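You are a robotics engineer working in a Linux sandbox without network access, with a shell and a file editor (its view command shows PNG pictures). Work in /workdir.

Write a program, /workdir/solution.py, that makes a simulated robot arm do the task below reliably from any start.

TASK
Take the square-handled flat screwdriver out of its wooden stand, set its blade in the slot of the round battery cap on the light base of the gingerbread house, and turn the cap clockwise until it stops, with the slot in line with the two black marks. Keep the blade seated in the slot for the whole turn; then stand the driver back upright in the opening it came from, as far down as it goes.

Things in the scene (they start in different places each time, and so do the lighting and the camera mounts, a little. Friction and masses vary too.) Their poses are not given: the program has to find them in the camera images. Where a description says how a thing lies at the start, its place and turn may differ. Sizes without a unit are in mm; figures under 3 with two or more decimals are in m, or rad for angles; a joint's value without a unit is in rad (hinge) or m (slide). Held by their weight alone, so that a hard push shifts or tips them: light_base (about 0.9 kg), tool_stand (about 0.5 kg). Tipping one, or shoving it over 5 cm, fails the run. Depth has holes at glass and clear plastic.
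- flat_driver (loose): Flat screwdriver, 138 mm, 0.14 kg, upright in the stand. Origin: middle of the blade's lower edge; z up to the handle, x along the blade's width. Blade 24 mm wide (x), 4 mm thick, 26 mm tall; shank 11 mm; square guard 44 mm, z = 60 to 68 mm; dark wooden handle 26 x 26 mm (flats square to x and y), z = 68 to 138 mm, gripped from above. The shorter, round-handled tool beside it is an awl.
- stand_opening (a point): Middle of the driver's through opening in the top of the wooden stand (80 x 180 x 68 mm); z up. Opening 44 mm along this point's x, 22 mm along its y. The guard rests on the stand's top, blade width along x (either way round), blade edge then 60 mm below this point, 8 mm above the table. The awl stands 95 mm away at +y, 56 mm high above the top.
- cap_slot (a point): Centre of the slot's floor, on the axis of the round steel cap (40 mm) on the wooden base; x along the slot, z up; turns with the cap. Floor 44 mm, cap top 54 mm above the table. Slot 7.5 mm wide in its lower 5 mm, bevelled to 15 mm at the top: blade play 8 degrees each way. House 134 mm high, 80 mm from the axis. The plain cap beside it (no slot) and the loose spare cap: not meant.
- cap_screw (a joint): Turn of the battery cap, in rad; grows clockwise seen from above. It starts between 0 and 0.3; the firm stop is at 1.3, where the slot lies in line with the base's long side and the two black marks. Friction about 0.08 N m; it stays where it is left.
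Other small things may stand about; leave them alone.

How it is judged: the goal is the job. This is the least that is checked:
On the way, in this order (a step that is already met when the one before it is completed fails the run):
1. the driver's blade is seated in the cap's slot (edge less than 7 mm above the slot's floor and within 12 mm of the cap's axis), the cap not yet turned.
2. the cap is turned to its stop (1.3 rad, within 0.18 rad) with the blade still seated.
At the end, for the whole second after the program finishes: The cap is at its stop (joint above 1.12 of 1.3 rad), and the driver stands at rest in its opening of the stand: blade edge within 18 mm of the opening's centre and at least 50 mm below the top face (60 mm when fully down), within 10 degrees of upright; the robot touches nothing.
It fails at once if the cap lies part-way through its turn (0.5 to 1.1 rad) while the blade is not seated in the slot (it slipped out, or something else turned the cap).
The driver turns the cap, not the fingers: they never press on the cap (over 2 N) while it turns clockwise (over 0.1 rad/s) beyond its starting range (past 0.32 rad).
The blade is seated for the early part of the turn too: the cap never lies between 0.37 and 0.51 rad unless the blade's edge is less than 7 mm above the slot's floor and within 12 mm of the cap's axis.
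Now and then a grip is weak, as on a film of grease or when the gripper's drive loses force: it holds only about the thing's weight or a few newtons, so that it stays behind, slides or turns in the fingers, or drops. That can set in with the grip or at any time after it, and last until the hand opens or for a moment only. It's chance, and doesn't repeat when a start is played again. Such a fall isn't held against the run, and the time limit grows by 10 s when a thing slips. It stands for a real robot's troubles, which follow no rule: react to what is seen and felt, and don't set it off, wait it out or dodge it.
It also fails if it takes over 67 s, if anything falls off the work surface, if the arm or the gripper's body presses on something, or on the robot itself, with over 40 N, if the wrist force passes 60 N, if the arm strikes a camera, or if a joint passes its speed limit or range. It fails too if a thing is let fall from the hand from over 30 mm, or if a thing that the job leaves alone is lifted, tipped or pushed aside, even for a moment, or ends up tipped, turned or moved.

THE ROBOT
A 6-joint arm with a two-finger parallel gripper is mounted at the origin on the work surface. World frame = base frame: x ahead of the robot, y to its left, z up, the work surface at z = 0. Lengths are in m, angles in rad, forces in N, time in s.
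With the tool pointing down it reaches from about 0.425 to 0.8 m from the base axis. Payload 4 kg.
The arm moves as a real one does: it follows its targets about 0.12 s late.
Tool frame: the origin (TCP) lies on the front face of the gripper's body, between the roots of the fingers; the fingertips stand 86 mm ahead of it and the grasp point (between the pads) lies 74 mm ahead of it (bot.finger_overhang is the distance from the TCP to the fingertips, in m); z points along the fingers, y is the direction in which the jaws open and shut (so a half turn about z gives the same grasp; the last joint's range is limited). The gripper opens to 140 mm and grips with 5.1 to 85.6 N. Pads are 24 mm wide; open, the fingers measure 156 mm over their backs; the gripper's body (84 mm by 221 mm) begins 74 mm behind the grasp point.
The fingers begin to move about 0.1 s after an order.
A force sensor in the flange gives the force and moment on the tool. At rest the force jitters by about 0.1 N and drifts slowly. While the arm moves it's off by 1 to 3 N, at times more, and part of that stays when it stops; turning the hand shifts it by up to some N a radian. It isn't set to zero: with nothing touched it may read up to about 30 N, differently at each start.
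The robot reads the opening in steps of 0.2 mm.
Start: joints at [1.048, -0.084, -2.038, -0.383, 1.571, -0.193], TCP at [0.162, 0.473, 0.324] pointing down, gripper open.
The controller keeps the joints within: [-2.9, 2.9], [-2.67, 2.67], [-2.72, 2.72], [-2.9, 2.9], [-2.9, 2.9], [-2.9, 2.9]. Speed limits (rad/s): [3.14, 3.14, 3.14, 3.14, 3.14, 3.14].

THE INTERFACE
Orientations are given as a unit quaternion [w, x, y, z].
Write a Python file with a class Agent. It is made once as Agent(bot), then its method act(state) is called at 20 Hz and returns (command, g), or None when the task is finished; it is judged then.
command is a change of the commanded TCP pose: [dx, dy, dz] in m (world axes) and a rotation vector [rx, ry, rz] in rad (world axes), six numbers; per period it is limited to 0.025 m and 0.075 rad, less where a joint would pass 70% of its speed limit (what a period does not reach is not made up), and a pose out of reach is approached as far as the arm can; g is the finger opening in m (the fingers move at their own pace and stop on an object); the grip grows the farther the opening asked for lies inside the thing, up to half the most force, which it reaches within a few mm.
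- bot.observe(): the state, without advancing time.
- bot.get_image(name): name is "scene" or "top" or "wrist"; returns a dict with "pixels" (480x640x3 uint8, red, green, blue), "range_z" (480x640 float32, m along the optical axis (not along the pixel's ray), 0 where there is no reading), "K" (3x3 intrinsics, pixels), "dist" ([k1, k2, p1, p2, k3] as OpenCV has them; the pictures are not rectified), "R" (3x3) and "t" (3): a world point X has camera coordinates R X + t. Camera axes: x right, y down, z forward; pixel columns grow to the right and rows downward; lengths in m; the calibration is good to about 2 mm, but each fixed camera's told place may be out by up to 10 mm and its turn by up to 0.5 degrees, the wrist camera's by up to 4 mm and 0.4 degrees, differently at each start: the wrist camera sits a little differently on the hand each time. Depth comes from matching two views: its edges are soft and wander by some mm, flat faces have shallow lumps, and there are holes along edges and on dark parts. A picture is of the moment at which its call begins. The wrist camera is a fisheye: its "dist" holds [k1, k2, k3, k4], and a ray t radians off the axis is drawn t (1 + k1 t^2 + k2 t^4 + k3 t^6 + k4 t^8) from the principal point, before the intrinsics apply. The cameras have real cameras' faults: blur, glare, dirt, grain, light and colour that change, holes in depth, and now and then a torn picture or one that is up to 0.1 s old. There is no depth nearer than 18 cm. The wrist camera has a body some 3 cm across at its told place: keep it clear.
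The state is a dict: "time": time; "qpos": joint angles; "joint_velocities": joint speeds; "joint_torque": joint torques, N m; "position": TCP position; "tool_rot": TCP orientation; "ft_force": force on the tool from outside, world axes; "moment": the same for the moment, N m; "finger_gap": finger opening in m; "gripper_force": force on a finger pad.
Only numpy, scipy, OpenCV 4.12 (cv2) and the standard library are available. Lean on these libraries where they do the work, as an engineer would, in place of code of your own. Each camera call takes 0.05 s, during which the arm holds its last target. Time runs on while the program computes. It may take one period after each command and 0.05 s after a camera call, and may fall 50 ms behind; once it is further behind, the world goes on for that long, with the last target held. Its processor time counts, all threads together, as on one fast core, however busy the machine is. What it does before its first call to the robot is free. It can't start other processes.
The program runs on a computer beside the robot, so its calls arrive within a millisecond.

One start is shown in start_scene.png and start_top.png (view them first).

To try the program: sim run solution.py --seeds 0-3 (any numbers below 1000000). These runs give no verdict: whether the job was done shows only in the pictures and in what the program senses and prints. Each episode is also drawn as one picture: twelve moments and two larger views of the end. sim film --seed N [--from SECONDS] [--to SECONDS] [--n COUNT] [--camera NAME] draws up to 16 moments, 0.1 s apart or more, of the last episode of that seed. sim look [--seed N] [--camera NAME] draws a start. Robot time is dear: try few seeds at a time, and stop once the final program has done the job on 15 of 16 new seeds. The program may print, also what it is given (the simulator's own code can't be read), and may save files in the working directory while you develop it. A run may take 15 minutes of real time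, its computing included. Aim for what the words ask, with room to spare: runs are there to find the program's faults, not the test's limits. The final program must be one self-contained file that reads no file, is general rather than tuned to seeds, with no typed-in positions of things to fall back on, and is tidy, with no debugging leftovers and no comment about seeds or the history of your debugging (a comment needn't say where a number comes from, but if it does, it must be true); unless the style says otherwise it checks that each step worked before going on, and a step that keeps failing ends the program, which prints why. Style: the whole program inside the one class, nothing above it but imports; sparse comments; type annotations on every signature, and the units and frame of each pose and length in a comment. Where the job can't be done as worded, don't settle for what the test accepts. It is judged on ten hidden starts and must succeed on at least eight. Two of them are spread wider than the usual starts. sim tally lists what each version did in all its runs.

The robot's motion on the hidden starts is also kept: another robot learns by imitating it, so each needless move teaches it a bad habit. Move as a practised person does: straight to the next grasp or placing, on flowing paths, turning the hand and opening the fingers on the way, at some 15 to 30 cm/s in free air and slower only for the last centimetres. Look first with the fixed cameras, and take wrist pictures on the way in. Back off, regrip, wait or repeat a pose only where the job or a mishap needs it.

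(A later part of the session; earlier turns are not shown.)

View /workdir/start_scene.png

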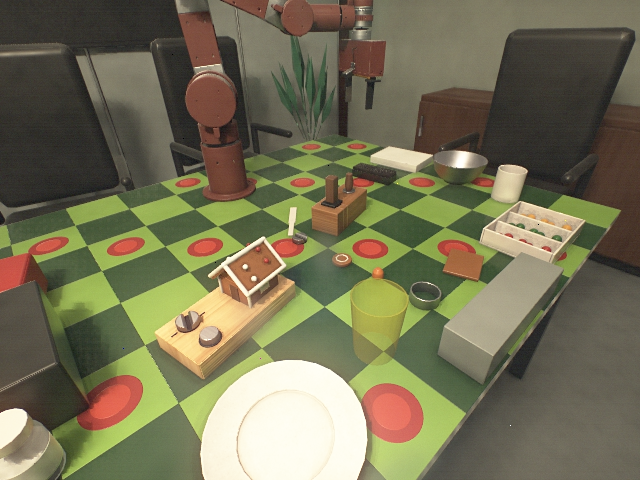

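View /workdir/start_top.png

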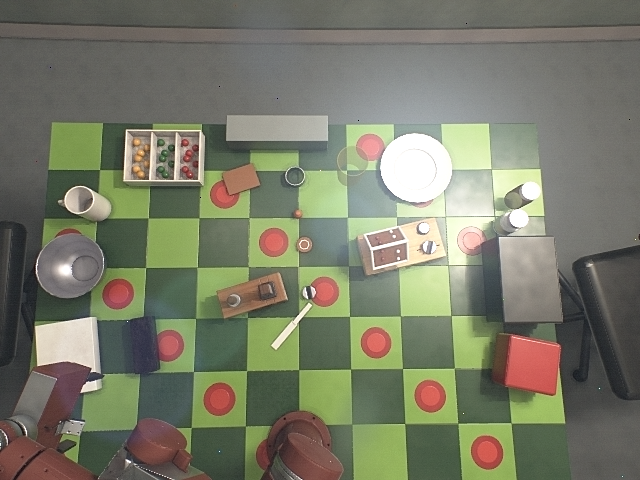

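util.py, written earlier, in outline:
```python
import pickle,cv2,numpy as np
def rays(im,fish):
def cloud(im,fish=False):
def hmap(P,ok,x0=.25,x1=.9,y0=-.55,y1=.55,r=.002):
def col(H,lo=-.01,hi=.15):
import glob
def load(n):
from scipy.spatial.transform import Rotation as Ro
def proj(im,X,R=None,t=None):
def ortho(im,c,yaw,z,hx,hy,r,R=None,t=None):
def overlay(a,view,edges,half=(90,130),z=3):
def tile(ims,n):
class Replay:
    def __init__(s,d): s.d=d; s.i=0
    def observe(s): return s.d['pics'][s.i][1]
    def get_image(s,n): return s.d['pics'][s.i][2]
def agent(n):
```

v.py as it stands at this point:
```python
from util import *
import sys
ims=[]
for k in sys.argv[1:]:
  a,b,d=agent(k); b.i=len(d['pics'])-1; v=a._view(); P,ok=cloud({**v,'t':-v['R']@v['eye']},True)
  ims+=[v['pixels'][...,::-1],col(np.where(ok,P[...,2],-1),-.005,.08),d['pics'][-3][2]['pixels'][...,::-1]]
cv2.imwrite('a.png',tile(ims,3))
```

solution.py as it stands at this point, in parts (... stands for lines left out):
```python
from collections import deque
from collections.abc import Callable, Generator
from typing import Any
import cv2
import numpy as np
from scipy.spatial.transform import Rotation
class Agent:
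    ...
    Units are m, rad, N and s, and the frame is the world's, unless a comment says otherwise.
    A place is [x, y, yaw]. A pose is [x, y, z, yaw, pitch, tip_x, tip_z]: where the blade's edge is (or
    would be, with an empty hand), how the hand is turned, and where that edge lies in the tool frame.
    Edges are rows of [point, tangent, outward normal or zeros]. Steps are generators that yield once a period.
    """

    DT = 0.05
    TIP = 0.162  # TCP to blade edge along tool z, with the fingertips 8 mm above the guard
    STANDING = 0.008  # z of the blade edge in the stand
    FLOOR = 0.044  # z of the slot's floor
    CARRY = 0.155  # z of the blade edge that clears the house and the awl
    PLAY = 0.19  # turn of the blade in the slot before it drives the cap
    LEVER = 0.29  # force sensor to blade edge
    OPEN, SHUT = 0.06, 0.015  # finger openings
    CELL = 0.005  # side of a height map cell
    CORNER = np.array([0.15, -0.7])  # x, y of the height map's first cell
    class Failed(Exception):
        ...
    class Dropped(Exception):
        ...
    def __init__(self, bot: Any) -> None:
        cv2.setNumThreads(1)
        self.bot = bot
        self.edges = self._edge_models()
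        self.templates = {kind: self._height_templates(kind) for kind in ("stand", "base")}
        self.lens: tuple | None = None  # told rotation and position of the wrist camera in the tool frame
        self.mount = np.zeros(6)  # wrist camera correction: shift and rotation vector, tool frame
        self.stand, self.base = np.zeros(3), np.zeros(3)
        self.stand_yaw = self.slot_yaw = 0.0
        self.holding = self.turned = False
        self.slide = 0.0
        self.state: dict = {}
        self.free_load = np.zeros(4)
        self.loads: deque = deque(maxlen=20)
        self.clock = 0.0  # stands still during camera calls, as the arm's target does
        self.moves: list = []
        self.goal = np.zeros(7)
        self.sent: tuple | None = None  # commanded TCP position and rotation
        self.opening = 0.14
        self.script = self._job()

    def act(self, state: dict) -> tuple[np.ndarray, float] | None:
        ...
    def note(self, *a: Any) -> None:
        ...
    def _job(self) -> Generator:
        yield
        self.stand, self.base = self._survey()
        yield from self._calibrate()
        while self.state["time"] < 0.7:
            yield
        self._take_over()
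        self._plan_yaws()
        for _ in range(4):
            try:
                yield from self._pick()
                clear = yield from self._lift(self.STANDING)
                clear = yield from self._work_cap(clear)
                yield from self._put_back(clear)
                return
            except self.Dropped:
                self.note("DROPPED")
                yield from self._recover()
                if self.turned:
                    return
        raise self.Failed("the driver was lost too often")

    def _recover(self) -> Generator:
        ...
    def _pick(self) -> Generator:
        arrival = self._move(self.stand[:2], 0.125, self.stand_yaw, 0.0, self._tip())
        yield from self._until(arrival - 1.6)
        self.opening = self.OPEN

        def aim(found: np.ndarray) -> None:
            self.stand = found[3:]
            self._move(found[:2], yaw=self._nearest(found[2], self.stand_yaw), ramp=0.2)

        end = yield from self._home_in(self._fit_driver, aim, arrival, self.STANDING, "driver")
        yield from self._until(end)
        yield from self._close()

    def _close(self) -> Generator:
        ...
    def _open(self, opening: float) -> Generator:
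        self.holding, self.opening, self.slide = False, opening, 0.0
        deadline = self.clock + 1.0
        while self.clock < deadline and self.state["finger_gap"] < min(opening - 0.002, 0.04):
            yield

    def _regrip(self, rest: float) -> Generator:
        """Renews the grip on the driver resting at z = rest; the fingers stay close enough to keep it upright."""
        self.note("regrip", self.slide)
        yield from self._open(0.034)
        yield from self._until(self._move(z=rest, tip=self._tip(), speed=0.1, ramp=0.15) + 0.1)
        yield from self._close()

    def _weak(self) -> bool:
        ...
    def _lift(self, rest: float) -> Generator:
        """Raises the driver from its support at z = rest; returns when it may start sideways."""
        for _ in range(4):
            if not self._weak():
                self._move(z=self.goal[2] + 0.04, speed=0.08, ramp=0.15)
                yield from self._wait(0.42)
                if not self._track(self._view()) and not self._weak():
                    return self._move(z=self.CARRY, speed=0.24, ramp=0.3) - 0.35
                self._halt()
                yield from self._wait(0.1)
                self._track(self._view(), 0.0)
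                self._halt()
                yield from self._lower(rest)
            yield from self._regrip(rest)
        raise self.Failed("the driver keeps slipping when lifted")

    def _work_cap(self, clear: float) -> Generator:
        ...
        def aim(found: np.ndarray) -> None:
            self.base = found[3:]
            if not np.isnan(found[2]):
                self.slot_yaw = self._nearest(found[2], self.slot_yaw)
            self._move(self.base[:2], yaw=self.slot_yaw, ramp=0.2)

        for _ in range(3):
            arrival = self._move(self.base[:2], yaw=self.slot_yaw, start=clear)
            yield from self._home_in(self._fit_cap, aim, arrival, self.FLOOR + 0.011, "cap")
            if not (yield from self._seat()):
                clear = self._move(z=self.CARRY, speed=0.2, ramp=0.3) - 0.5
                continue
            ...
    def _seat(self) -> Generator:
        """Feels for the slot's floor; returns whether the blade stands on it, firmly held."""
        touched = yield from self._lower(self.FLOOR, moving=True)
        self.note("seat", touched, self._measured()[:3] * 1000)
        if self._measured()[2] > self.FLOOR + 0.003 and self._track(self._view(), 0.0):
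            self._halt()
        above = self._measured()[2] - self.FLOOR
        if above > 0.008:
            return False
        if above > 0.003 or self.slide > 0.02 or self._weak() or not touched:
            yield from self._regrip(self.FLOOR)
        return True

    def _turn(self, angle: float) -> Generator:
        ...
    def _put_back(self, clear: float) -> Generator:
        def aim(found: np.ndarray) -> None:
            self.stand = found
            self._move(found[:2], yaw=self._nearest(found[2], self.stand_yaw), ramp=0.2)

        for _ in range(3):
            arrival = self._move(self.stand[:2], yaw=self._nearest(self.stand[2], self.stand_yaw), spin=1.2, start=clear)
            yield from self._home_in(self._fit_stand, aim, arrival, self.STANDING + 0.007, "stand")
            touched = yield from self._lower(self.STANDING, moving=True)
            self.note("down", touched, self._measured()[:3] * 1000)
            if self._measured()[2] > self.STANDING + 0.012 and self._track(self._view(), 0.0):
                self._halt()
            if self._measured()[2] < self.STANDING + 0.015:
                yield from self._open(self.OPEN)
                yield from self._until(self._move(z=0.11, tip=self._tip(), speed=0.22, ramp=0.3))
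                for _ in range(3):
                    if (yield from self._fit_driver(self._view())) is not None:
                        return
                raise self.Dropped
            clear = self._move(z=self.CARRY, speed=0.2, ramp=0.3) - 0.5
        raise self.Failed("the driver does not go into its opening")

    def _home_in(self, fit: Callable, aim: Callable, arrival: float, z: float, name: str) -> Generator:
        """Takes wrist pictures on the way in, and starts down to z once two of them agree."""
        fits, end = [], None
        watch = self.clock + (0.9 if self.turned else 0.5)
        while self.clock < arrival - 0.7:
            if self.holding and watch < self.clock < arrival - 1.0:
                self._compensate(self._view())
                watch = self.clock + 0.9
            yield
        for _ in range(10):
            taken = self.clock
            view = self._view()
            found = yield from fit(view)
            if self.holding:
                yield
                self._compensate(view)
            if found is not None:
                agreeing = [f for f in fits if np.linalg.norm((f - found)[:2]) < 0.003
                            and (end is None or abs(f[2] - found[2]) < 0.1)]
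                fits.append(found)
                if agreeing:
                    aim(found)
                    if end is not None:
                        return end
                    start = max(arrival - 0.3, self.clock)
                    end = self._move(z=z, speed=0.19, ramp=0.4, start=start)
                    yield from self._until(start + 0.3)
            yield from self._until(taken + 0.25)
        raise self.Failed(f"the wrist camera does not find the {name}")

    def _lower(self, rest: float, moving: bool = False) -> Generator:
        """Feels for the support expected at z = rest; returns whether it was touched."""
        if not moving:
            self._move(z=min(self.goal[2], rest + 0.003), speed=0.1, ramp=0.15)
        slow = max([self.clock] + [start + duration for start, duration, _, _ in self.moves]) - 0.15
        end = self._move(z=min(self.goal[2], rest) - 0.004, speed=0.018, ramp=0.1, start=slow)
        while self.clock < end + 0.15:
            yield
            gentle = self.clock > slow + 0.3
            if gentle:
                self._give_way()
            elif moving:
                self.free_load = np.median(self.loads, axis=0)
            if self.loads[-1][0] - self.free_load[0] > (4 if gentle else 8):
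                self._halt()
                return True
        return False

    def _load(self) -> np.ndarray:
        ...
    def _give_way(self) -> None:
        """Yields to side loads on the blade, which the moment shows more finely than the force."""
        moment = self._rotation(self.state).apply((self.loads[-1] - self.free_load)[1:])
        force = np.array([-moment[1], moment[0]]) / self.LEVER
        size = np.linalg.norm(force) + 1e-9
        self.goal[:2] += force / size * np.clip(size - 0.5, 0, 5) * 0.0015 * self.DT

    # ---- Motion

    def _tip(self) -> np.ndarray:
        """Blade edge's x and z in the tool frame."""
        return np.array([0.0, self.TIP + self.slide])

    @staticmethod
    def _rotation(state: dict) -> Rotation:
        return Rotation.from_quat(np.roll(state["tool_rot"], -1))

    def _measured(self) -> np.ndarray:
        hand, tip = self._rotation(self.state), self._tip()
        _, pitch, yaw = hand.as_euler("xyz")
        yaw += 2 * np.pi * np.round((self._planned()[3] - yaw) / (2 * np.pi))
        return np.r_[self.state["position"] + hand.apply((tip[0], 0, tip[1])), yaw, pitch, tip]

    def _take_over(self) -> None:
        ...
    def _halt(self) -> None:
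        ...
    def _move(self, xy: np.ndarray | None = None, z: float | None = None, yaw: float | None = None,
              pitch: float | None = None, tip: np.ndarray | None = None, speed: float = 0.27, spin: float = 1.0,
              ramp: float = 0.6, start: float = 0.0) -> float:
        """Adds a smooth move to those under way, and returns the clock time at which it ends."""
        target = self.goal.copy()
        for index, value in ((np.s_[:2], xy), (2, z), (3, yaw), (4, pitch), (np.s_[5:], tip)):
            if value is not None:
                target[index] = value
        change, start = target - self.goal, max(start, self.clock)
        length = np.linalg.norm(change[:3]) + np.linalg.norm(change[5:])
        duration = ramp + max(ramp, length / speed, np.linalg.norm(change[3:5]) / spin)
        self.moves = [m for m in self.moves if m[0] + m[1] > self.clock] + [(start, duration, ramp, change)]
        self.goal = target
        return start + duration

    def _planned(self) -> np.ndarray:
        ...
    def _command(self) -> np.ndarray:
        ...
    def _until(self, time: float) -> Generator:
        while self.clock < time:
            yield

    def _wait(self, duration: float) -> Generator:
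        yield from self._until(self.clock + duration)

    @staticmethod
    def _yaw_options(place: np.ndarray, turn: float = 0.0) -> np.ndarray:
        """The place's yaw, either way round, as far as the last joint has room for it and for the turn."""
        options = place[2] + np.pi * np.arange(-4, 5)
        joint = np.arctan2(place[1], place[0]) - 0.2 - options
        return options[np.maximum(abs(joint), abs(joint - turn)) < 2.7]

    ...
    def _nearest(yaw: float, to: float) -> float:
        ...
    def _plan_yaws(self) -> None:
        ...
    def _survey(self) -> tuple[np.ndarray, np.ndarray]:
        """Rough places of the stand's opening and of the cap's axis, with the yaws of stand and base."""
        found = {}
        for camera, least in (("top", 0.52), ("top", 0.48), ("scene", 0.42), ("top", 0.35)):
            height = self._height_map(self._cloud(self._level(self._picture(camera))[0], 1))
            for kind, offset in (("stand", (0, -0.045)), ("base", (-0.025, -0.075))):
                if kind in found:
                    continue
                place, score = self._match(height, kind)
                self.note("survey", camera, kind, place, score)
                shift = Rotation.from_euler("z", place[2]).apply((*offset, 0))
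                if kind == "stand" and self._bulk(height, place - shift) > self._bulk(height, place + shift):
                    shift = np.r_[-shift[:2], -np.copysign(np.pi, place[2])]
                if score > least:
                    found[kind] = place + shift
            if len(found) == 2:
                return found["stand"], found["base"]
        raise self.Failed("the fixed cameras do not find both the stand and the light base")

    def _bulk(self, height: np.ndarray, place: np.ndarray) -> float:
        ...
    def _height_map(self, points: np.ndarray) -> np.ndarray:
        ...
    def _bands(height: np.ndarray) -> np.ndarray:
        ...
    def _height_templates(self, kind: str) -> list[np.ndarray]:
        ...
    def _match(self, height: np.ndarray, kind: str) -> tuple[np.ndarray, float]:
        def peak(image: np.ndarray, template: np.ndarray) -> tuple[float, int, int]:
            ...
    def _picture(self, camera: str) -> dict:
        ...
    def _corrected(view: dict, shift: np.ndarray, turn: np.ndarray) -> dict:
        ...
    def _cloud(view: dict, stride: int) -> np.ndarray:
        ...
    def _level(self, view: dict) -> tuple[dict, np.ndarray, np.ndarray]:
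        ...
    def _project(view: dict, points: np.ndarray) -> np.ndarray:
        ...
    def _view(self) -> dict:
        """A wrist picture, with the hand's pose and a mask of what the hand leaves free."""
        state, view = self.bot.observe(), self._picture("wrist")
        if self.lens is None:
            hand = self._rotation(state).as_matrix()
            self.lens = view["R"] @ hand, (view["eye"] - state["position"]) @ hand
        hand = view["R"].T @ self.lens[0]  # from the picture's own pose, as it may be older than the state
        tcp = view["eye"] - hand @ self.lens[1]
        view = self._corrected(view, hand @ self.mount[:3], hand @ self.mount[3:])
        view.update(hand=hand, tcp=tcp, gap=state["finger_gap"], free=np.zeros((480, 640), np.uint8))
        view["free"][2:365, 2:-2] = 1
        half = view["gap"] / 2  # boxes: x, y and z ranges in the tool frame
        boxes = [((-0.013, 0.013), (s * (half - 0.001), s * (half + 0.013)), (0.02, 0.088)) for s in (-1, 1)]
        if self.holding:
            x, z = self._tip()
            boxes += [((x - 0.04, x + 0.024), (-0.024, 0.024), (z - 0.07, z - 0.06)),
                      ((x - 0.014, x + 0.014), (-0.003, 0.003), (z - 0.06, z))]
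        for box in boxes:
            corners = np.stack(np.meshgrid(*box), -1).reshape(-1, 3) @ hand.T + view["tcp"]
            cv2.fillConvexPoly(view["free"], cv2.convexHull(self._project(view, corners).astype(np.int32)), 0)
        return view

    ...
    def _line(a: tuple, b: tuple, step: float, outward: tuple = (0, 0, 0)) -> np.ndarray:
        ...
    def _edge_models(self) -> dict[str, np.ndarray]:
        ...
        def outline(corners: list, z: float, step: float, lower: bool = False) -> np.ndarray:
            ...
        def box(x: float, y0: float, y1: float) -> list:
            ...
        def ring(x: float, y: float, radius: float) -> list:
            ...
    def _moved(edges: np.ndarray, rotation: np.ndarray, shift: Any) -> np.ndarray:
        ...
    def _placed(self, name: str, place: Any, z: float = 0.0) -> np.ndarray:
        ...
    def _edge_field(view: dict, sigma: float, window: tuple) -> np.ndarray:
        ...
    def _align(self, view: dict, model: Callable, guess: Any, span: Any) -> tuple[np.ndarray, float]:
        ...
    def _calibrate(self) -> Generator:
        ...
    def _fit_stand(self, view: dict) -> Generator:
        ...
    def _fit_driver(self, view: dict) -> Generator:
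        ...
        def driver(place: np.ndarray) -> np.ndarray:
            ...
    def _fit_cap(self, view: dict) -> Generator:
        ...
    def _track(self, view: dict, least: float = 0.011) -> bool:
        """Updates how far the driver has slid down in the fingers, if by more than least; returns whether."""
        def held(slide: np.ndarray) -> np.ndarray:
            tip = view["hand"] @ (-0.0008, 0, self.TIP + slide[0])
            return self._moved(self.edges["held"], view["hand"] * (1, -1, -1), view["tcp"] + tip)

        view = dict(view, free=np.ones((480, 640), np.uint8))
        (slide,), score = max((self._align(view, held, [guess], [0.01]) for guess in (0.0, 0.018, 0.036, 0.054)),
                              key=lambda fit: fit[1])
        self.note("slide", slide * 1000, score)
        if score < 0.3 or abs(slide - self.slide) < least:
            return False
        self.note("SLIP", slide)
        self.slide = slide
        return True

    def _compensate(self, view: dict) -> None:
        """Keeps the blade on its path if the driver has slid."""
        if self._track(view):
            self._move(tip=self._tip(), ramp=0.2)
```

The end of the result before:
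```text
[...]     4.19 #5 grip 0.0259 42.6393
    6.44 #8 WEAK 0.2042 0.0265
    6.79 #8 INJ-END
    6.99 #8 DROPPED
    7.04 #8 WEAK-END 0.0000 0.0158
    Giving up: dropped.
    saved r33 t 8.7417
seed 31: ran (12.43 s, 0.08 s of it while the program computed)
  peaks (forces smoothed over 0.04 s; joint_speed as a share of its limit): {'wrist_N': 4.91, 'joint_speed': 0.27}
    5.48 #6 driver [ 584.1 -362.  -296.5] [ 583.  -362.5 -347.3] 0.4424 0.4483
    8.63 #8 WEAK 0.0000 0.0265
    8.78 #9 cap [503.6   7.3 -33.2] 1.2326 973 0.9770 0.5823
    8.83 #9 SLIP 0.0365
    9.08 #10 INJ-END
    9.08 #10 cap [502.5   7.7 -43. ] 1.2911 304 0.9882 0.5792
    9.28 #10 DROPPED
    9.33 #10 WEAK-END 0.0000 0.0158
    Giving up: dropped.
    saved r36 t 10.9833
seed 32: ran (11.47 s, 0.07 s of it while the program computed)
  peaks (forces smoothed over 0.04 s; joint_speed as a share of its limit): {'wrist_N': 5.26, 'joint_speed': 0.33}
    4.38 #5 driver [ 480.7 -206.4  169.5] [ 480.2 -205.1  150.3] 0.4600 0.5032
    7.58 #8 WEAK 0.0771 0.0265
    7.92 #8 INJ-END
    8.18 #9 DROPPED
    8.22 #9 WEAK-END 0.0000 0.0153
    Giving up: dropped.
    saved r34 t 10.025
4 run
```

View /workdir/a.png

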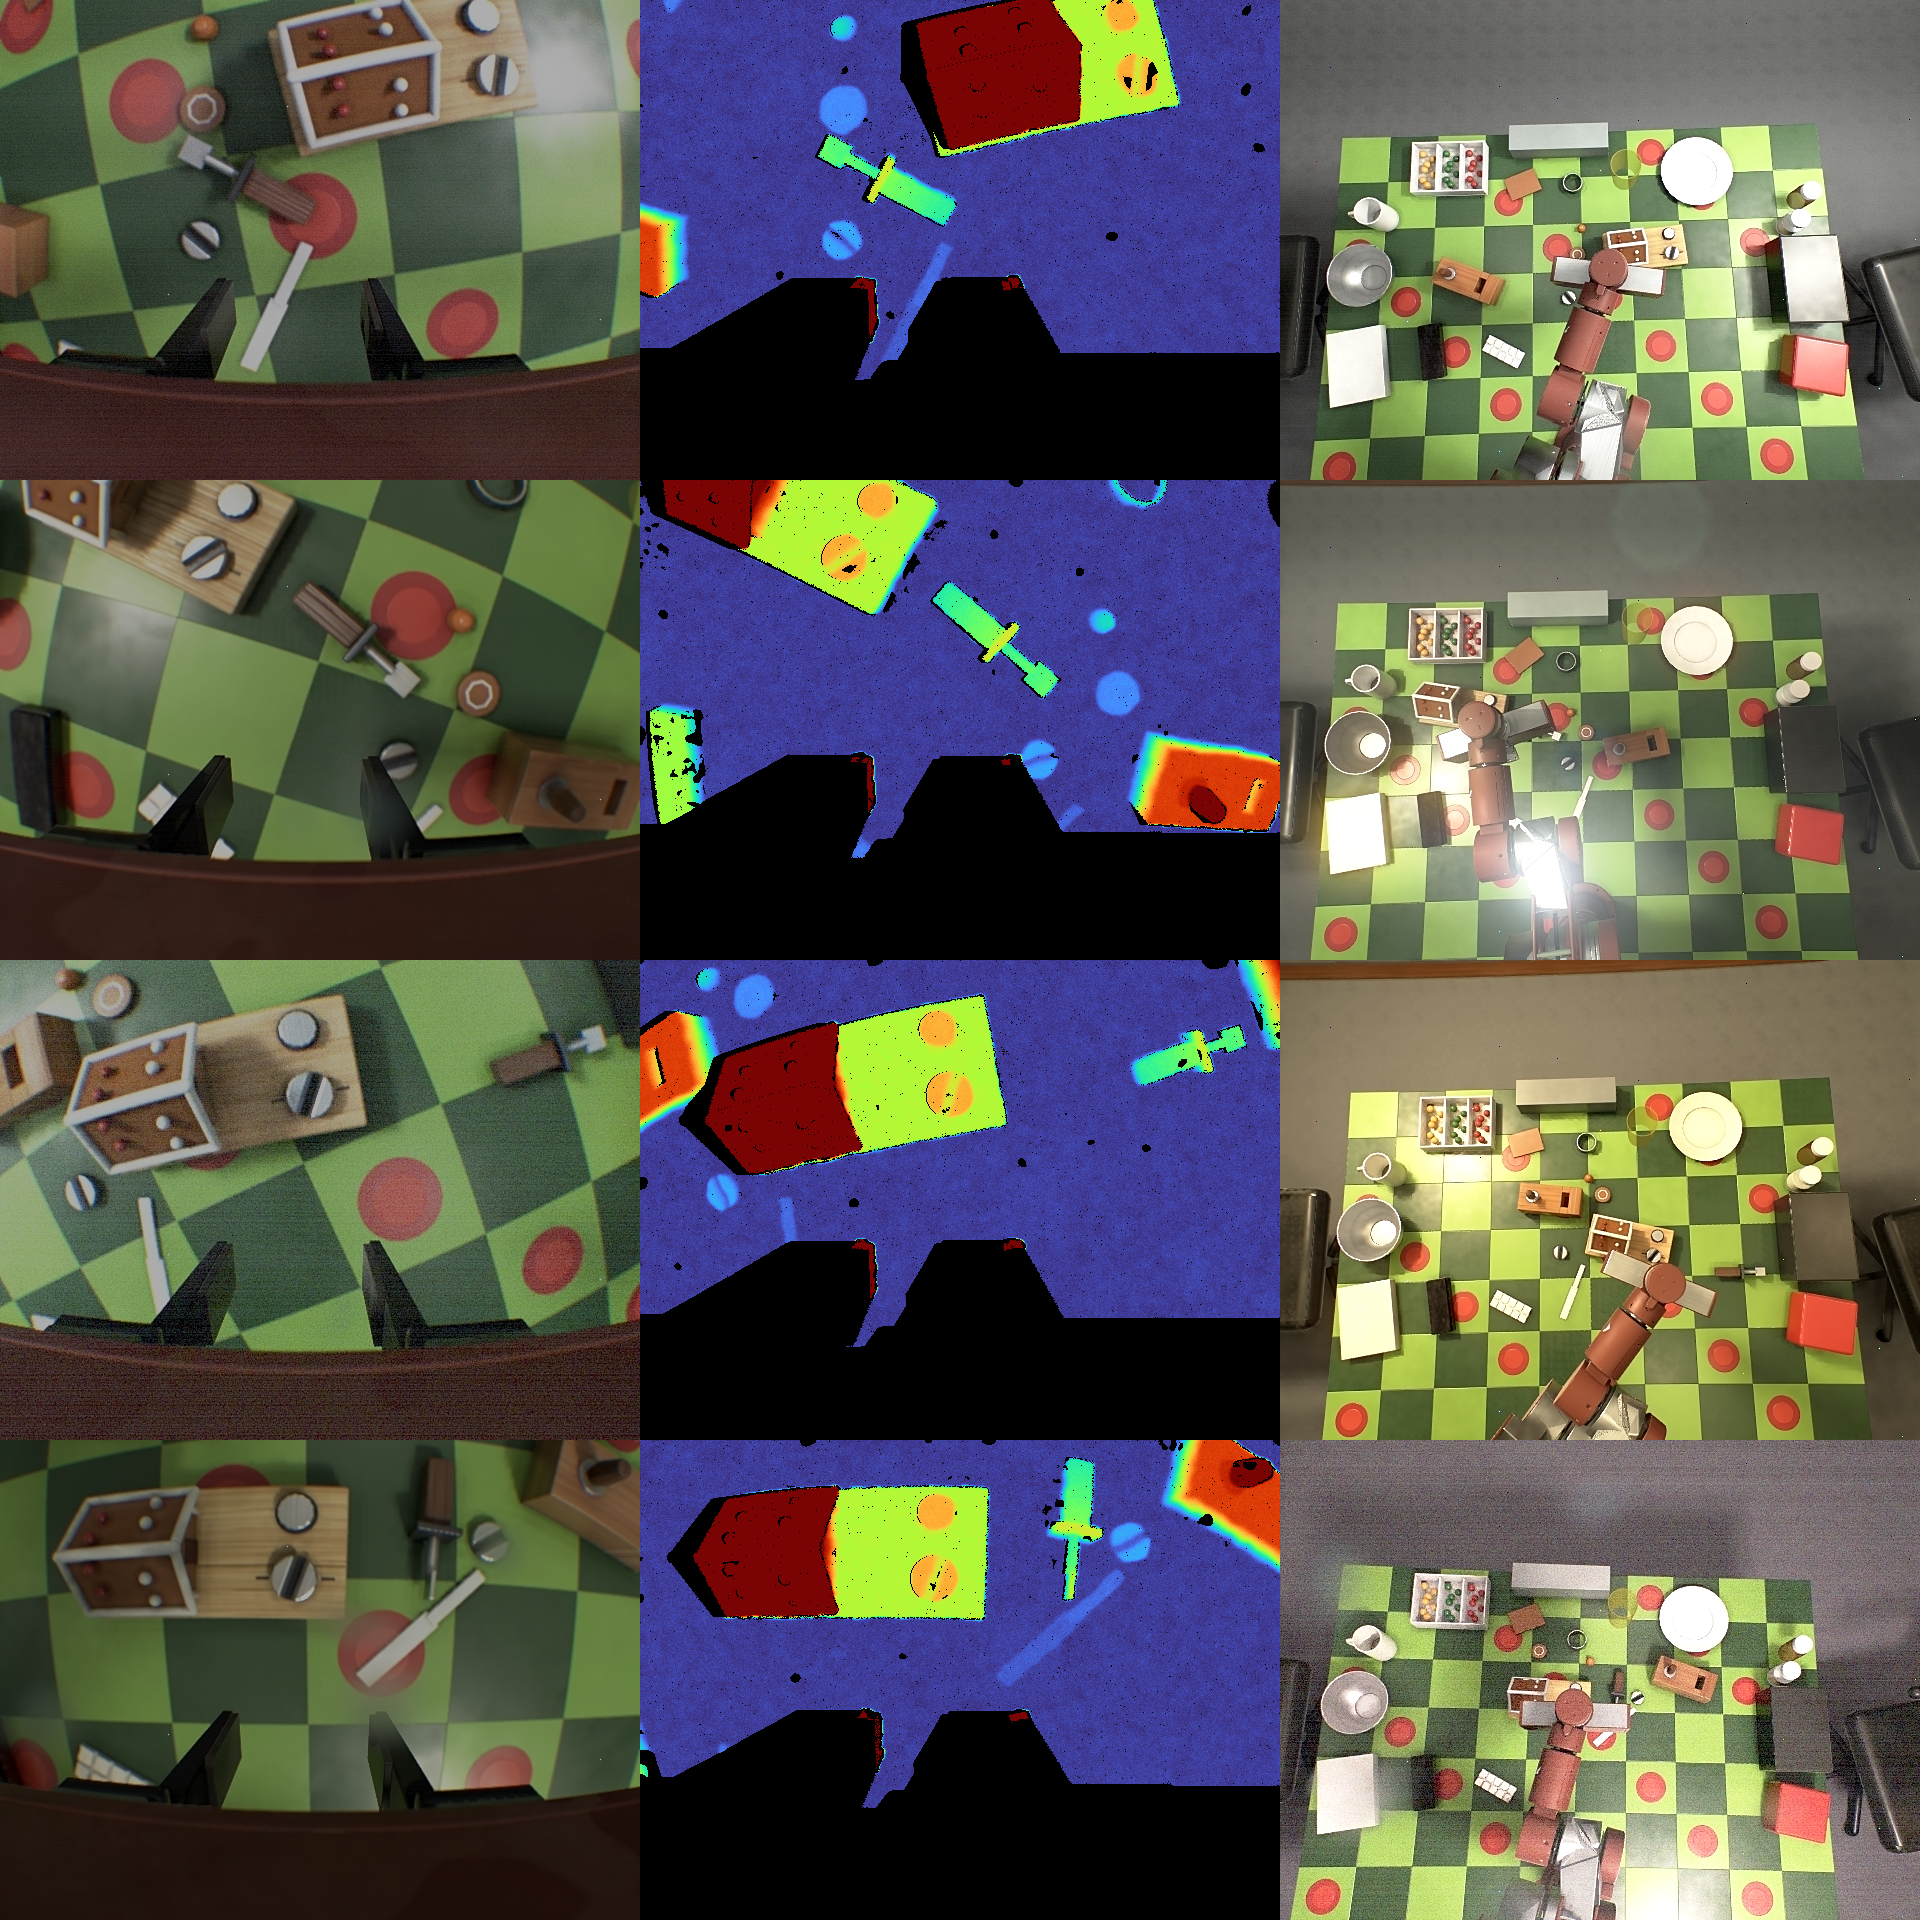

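```bash
cd /workdir; cp solution.py before_recovery.py; python3 - <<'E'
s=open('solution.py').read()
def rep(a,b):
    global s
    assert s.count(a)>=1,a
    s=s.replace(a,b)
def cut(a,b,new):
    global s
    i=s.index(a); j=s.index(b,i) if b else len(s)
    s=s[:i]+new+s[j:]
cut("        for _ in range(4):\n            try:","    def _pick",'''        dropped = False
        for _ in range(4):
            try:
                if dropped:
                    yield from self._recover()
                    if self.turned and (yield from self._standing()):
                        return
                yield from self._pick()
                clear = yield from self._lift(self.STANDING)
                if not self.turned:
                    clear = yield from self._work_cap(clear)
                yield from self._put_back(clear)
                if (yield from self._standing()):
                    return
            except self.Dropped:
                self.note("DROPPED")
            dropped = True
        raise self.Failed("the driver was lost too often")

''')
# tip as state
cut("    def _tip(self","    @staticmethod\n    def _rotation","")
rep("        self.slide = 0.0\n        self.state","        self.tip = np.array([0.0, self.TIP])  # the pose's point: x and z in the tool frame\n        self.height = np.zeros(0)\n        self.state")
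rep("        arrival = self._move(self.stand[:2], 0.125, self.stand_yaw, 0.0, self._tip())","        self.tip = np.array([0.0, self.TIP])\n        arrival = self._move(self.stand[:2], 0.125, self.stand_yaw, 0.0)")
rep("self.holding, self.opening, self.slide = False, opening, 0.0","self.holding, self.opening = False, opening")
rep('self.note("regrip", self.slide)','self.note("regrip", self.tip)')
rep("        yield from self._until(self._move(z=rest, tip=self._tip(), speed","        self.tip[1] = self.TIP\n        yield from self._until(self._move(z=rest, speed")
rep("self.slide > 0.02","self.tip[1] > self.TIP + 0.02")
cut("                yield from self._until(self._move(z=0.11, tip","            clear = self._move(z=self.CARRY, speed=0.2, ramp=0.3) - 0.5\n        raise self.Failed(\"the driver does","                return\n")
rep('''    def _home_in(''','''    def _standing(self) -> Generator:
        """Draws the open hand off the driver; returns whether that stands in its opening."""
        self.tip = np.array([0.0, self.TIP])
        yaw = self._nearest(self.stand[2], self.stand_yaw)
        yield from self._until(self._move(self.stand[:2], 0.11, yaw, 0.0, speed=0.22, ramp=0.3))
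        for _ in range(3):
            if (yield from self._fit_driver(self._view())) is not None:
                return True
        return False

    def _home_in(''')
rep("hand, tip = self._rotation(self.state), self._tip()","hand, tip = self._rotation(self.state), self.tip")
rep("pitch: float | None = None, tip: np.ndarray | None = None, speed","pitch: float | None = None, speed")
rep("(np.s_[5:], tip))","(np.s_[5:], self.tip))")
rep("x, z = self._tip()","x, z = self.tip")
rep("abs(slide - self.slide) < least","abs(self.TIP + slide - self.tip[1]) < least")
rep("        self.slide = slide\n","        self.tip[1] = self.TIP + slide\n")
rep("self._move(tip=self._tip(), ramp=0.2)","self._move(ramp=0.2)")
rep("            height = self._height_map(self._cloud(self._level(self._picture(camera))[0], 1))\n","            height = self._height_map(self._cloud(self._level(self._picture(camera))[0], 1))\n            if camera == \"top\":\n                self.height = height\n")
rep('''    TIP = 0.162''','''    GRASP = 0.074  # TCP to grasp point along tool z
    TIP = 0.162''')
rep('''    # ---- Motion
''','''    # ---- After a drop

    def _recover(self) -> Generator:
        """Looks for the driver on the table and, if it lies there, stands it in its opening."""
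        self.opening, self.tip = self.OPEN, np.array([0.0, self.GRASP])
        self._halt()
        spot, high = self.goal[:2].copy(), 0.24  # high: z of the grasp point that clears everything
        raised = self._move(z=high, ramp=0.3)
        for side in (1, -1):
            yaw = np.arctan2(spot[1], spot[0]) + (0 if side == 1 else -2.7)
            lookout = spot * (1 - side * 0.08 / np.linalg.norm(spot))
            yield from self._until(self._move(lookout, yaw=yaw, pitch=0.0, start=raised - 0.3) + 0.3)
            lying = self._find_lying(self._cloud(self._view(), 2))
            if lying is not None:
                break
        else:
            return
        grip, heading, flat = lying
        facing, pitch = self._plan_fetch(grip, heading)
        yaw = min(self._yaw_options(np.r_[grip[:2], heading]), key=lambda y: (facing * np.cos(y - heading) < 0, abs(y)))
        facing = np.sign(np.cos(yaw - heading))
        arrival = self._move(grip[:2], 0.2, yaw, pitch)
        self._move(z=grip[2], speed=0.15, start=arrival - 0.3)
        if (yield from self._lower(grip[2], moving=True, beyond=0.0)):
            raise self.Failed("something is in the way of the fallen driver")
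        yield from self._close()
        yield from self._right(facing, flat, high)

    def _right(self, facing: float, flat: bool, high: float) -> Generator:
        """Lays the driver down where there is room, grips it aslant, and stands it in its opening.

        facing is 1 if the blade points along tool x and -1 if against it; flat is whether it lies flat."""
        slant, rise, rest = 0.9, 0.128, 0.023  # of the hand, of the lying driver's axis; z of the grasp point
        spot = self._clear_spot(facing, slant, rest)
        self.note("spot", spot, facing, flat)
        raised = self._move(z=high - 0.03, ramp=0.3)
        arrival = self._move(spot[:2], yaw=spot[2], start=raised - 0.25)
        self._move(z=rest + 0.012, speed=0.19, ramp=0.4, start=arrival - 0.25)
        yield from self._lower(rest, moving=True)
        yield from self._open(0.045)
        yield from self._until(self._move(z=rest, pitch=-facing * slant, spin=0.8, ramp=0.3) + 0.15)
        yield from self._close()
        # The grasp point is 0.1 from the blade's edge and 0.005 above the driver's axis.
        lean = np.pi / 2 + rise - slant
        self.tip = np.array([facing * (0.1 * np.sin(lean) - 0.005 * np.sin(slant)),
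                             self.GRASP + 0.1 * np.cos(lean) + 0.005 * np.cos(slant)])
        self._halt()
        raised = self._move(z=self.CARRY + 0.015, ramp=0.3)
        yaw = self.stand[2] - facing * np.pi / 2 if flat else self._nearest(self.stand[2], 0.0)
        self._move(pitch=facing * lean, start=raised - 0.3)
        arrival = self._move(self.stand[:2], yaw=yaw, start=raised)
        self._move(z=0.075, speed=0.15, ramp=0.3, start=max(m[0] + m[1] for m in self.moves) - 0.1)
        self._move(z=self.STANDING + 0.006, speed=0.06, ramp=0.2, start=max(m[0] + m[1] for m in self.moves) - 0.2)
        yield from self._lower(self.STANDING, moving=True)
        self.note("stood", self._measured()[:5] * 1000, self.stand * 1000)
        if self._measured()[2] > self.STANDING + 0.02:
            raise self.Failed("the fallen driver does not go into its opening")
        yield from self._open(0.05)
        yield from self._until(self._move(z=0.13, ramp=0.3) - 0.2)

    def _find_lying(self, points: np.ndarray) -> tuple[np.ndarray, float, bool] | None:
        """Grasp point on the handle, heading from handle to blade, and whether the blade lies flat."""
        cells = np.clip(np.rint((points[:, :2] - self.CORNER) / self.CELL).astype(int), 0, (169, 279))
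        before = np.maximum(cv2.dilate(self.height, np.ones((5, 5))), 0.003)[tuple(cells.T)]
        new = (points[:, 2] > before + 0.012) & (points[:, 2] < 0.1)
        changed = np.zeros(self.height.shape, np.uint8)
        changed[tuple(cells[new].T)] = 1
        count, labels = cv2.connectedComponents(cv2.dilate(changed, np.ones((2, 2))))
        for label in range(1, count):
            blob = points[new & (labels[tuple(cells.T)] == label)]
            if len(blob) < 150:
                continue
            middle = blob[:, :2].mean(0)
            along = np.linalg.svd(blob[:, :2] - middle, full_matrices=False)[2][0]
            guard = np.median((blob[blob[:, 2] > np.percentile(blob[:, 2], 99) - 0.005, :2] - middle) @ along)
            along, guard = along * np.sign(guard), abs(guard)
            s, t = ((blob[:, :2] - middle) @ np.array([along, (-along[1], along[0])]).T - (guard, 0)).T
            handle, blade = blob[abs(s + 0.036) < 0.015], t[s > 0.044]
            self.note("blob", middle, len(blob), s.min(), s.max(), np.ptp(t), len(handle), len(blade))
            if 0.06 < -s.min() < 0.09 and 0.05 < s.max() < 0.08 and np.ptp(t) < 0.07:
                top = np.percentile(handle[:, 2], 70)
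                grip = handle[handle[:, 2] > top - 0.004, :2].mean(0)
                flat = np.ptp(np.percentile(blade, (10, 90))) > 0.014
                return np.r_[grip, top - 0.008], np.arctan2(along[1], along[0]), flat
        return None

    def _obstacles(self) -> np.ndarray:
        """Top points of what stood on the table at the start."""
        height = cv2.medianBlur(self.height, 3)
        cells = np.argwhere(height > 0.006)
        return np.c_[self.CORNER + self.CELL * cells, height[tuple(cells.T)]]

    def _room(self, obstacles: np.ndarray, grip: np.ndarray, yaw: float, pitch: float) -> bool:
        """Whether the gripper's body and open fingers are clear with the grasp point at grip."""
        x, y, z = Rotation.from_euler("xyz", (np.pi, pitch, yaw)).inv().apply(obstacles - grip).T
        body = (abs(x) < 0.055) & (abs(y) < 0.12) & (z < 0.008 - self.GRASP)
        fingers = (abs(x) < 0.016) & (abs(y) < 0.04) & (z < 0.012)
        return not (body | fingers).any()

    def _plan_fetch(self, grip: np.ndarray, heading: float) -> tuple[float, float]:
        facing = 1.0 if np.linalg.norm(self.stand[:2]) < 0.55 else -1.0
        obstacles = self._obstacles()
        for pitch in (0.0, 0.3, -0.3, 0.6, -0.6):
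            if self._room(obstacles, grip, heading, pitch):
                return facing, pitch
        raise self.Failed("the fallen driver lies where the hand has no room")

    def _clear_spot(self, facing: float, slant: float, z: float) -> np.ndarray:
        """The nearest place, with the hand's yaw, at which the driver can lie and be gripped aslant."""
        obstacles = self._obstacles()
        spots = [np.array([radius * np.cos(bearing), radius * np.sin(bearing), bearing + side * np.pi / 2])
                 for radius in (0.45, 0.5, 0.55, 0.6) for bearing in np.linspace(-1.1, 1.1, 23) for side in (-1, 1)]
        for spot in sorted(spots, key=lambda p: np.linalg.norm((p - self.goal[[0, 1, 3]]) * (1, 1, 0.2))):
            middle = spot[:2] + facing * 0.03 * np.array([np.cos(spot[2]), np.sin(spot[2])])
            if np.linalg.norm(obstacles[:, :2] - middle, axis=1).min() > 0.085 and all(
                    self._room(obstacles, np.r_[spot[:2], z], spot[2], -facing * p) for p in (0, slant / 2, slant)):
                return spot
        raise self.Failed("there is no clear spot to turn the fallen driver in")

    # ---- Motion
''')
rep('''        facing, pitch = self._plan_fetch(grip, heading)
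        yaw = min(self._yaw_options(np.r_[grip[:2], heading]), key=lambda y: (facing * np.cos(y - heading) < 0, abs(y)))
        facing = np.sign(np.cos(yaw - heading))
''','''        # Facing decides on which side of the stand the hand will lean: inside if that is far away.
        facing = 1 if np.linalg.norm(self.stand[:2]) < 0.55 else -1
        yaw = min(self._yaw_options(np.r_[grip[:2], heading]),
                  key=lambda y: (not flat and facing * np.cos(y - heading) < 0, abs(y - self.goal[3])))
        facing, obstacles = np.sign(np.cos(yaw - heading)), self._obstacles()
        pitch = next((p for p in (0.0, 0.3, -0.3, 0.6, -0.6) if self._room(obstacles, grip, yaw, p)), None)
        self.note("lying", grip, heading, flat, facing, pitch)
        if pitch is None:
            raise self.Failed("the fallen driver lies where the hand has no room")
''')
cut("    def _plan_fetch","    def _clear_spot","")
rep("def _lower(self, rest: float, moving: bool = False)","def _lower(self, rest: float, moving: bool = False, beyond: float = 0.004)")
rep("min(self.goal[2], rest) - 0.004","min(self.goal[2], rest) - beyond")
open('solution.py','w').write(s)
E
cat > v.py <<'E'
from util import *
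for k in range(33,37):
  a,b,d=agent(f'r{k}'); a.note=lambda *x:print('  ',*[np.round(q,3) if not isinstance(q,str) else q for q in x]) if x[0]!='survey' else 0
  b.i=0; a.stand,a.base=a._survey(); b.i=len(d['pics'])-1
  r=a._find_lying(a._cloud(a._view(),2)); print(k,r)
  if r: 
    o=a._obstacles(); print([a._room(o,r[0],r[1],p) for p in (0,.3,-.3,.6,-.6)]); a.goal[:2]=r[0][:2]; print(a._clear_spot(1,.9,.023),a._clear_spot(-1,.9,.023))
E
python3 v.py
```

```text
   blob [ 0.473 -0.027] 847 -0.073 0.067 0.044 220 134
33 (array([ 0.45509085, -0.04672002,  0.02262706]), np.float64(0.8877566068098275), np.True_)
[False, False, False, False, False]
[ 0.38242109 -0.32210884  0.87079633] [ 0.57320189  0.17731212 -1.27079633]
   blob [0.536 0.128] 863 -0.07 0.07 0.043 225 145
34 (array([0.5467732 , 0.1539588 , 0.02287798]), np.float64(-1.976096526197006), np.True_)
[True, True, True, True, True]
[0.43879128 0.23971277 2.07079633] [ 0.43879128  0.23971277 -1.07079633]
   blob [ 0.359 -0.42 ] 667 -0.072 0.072 0.045 167 88
35 (array([ 0.36013579, -0.39578508,  0.02226667]), np.float64(-1.5815578935422538), np.True_)
[True, True, True, True, True]
[ 0.34835335 -0.35867805  0.77079633] [ 0.27972449 -0.35249711  0.67079633]
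   blob [ 0.56  -0.122] 759 -0.072 0.065 0.051 208 50
36 (array([ 0.58080213, -0.1254213 ,  0.02258528]), np.float64(3.0148002047886044), np.False_)
[True, True, True, False, False]
Traceback (most recent call last):
  File "/workdir/v.py", line 7, in <module>
    o=a._obstacles(); print([a._room(o,r[0],r[1],p) for p in (0,.3,-.3,.6,-.6)]); a.goal[:2]=r[0][:2]; print(a._clear_spot(1,.9,.023),a._clear_spot(-1,.9,.023))
                                                                                                             ~~~~~~~~~~~~~^^^^^^^^^^^
  File "/workdir/solution.py", line 434, in _clear_spot
    raise self.Failed("there is no clear spot to turn the fallen driver in")
solution.Agent.Failed: there is no clear spot to turn the fallen driver in
```

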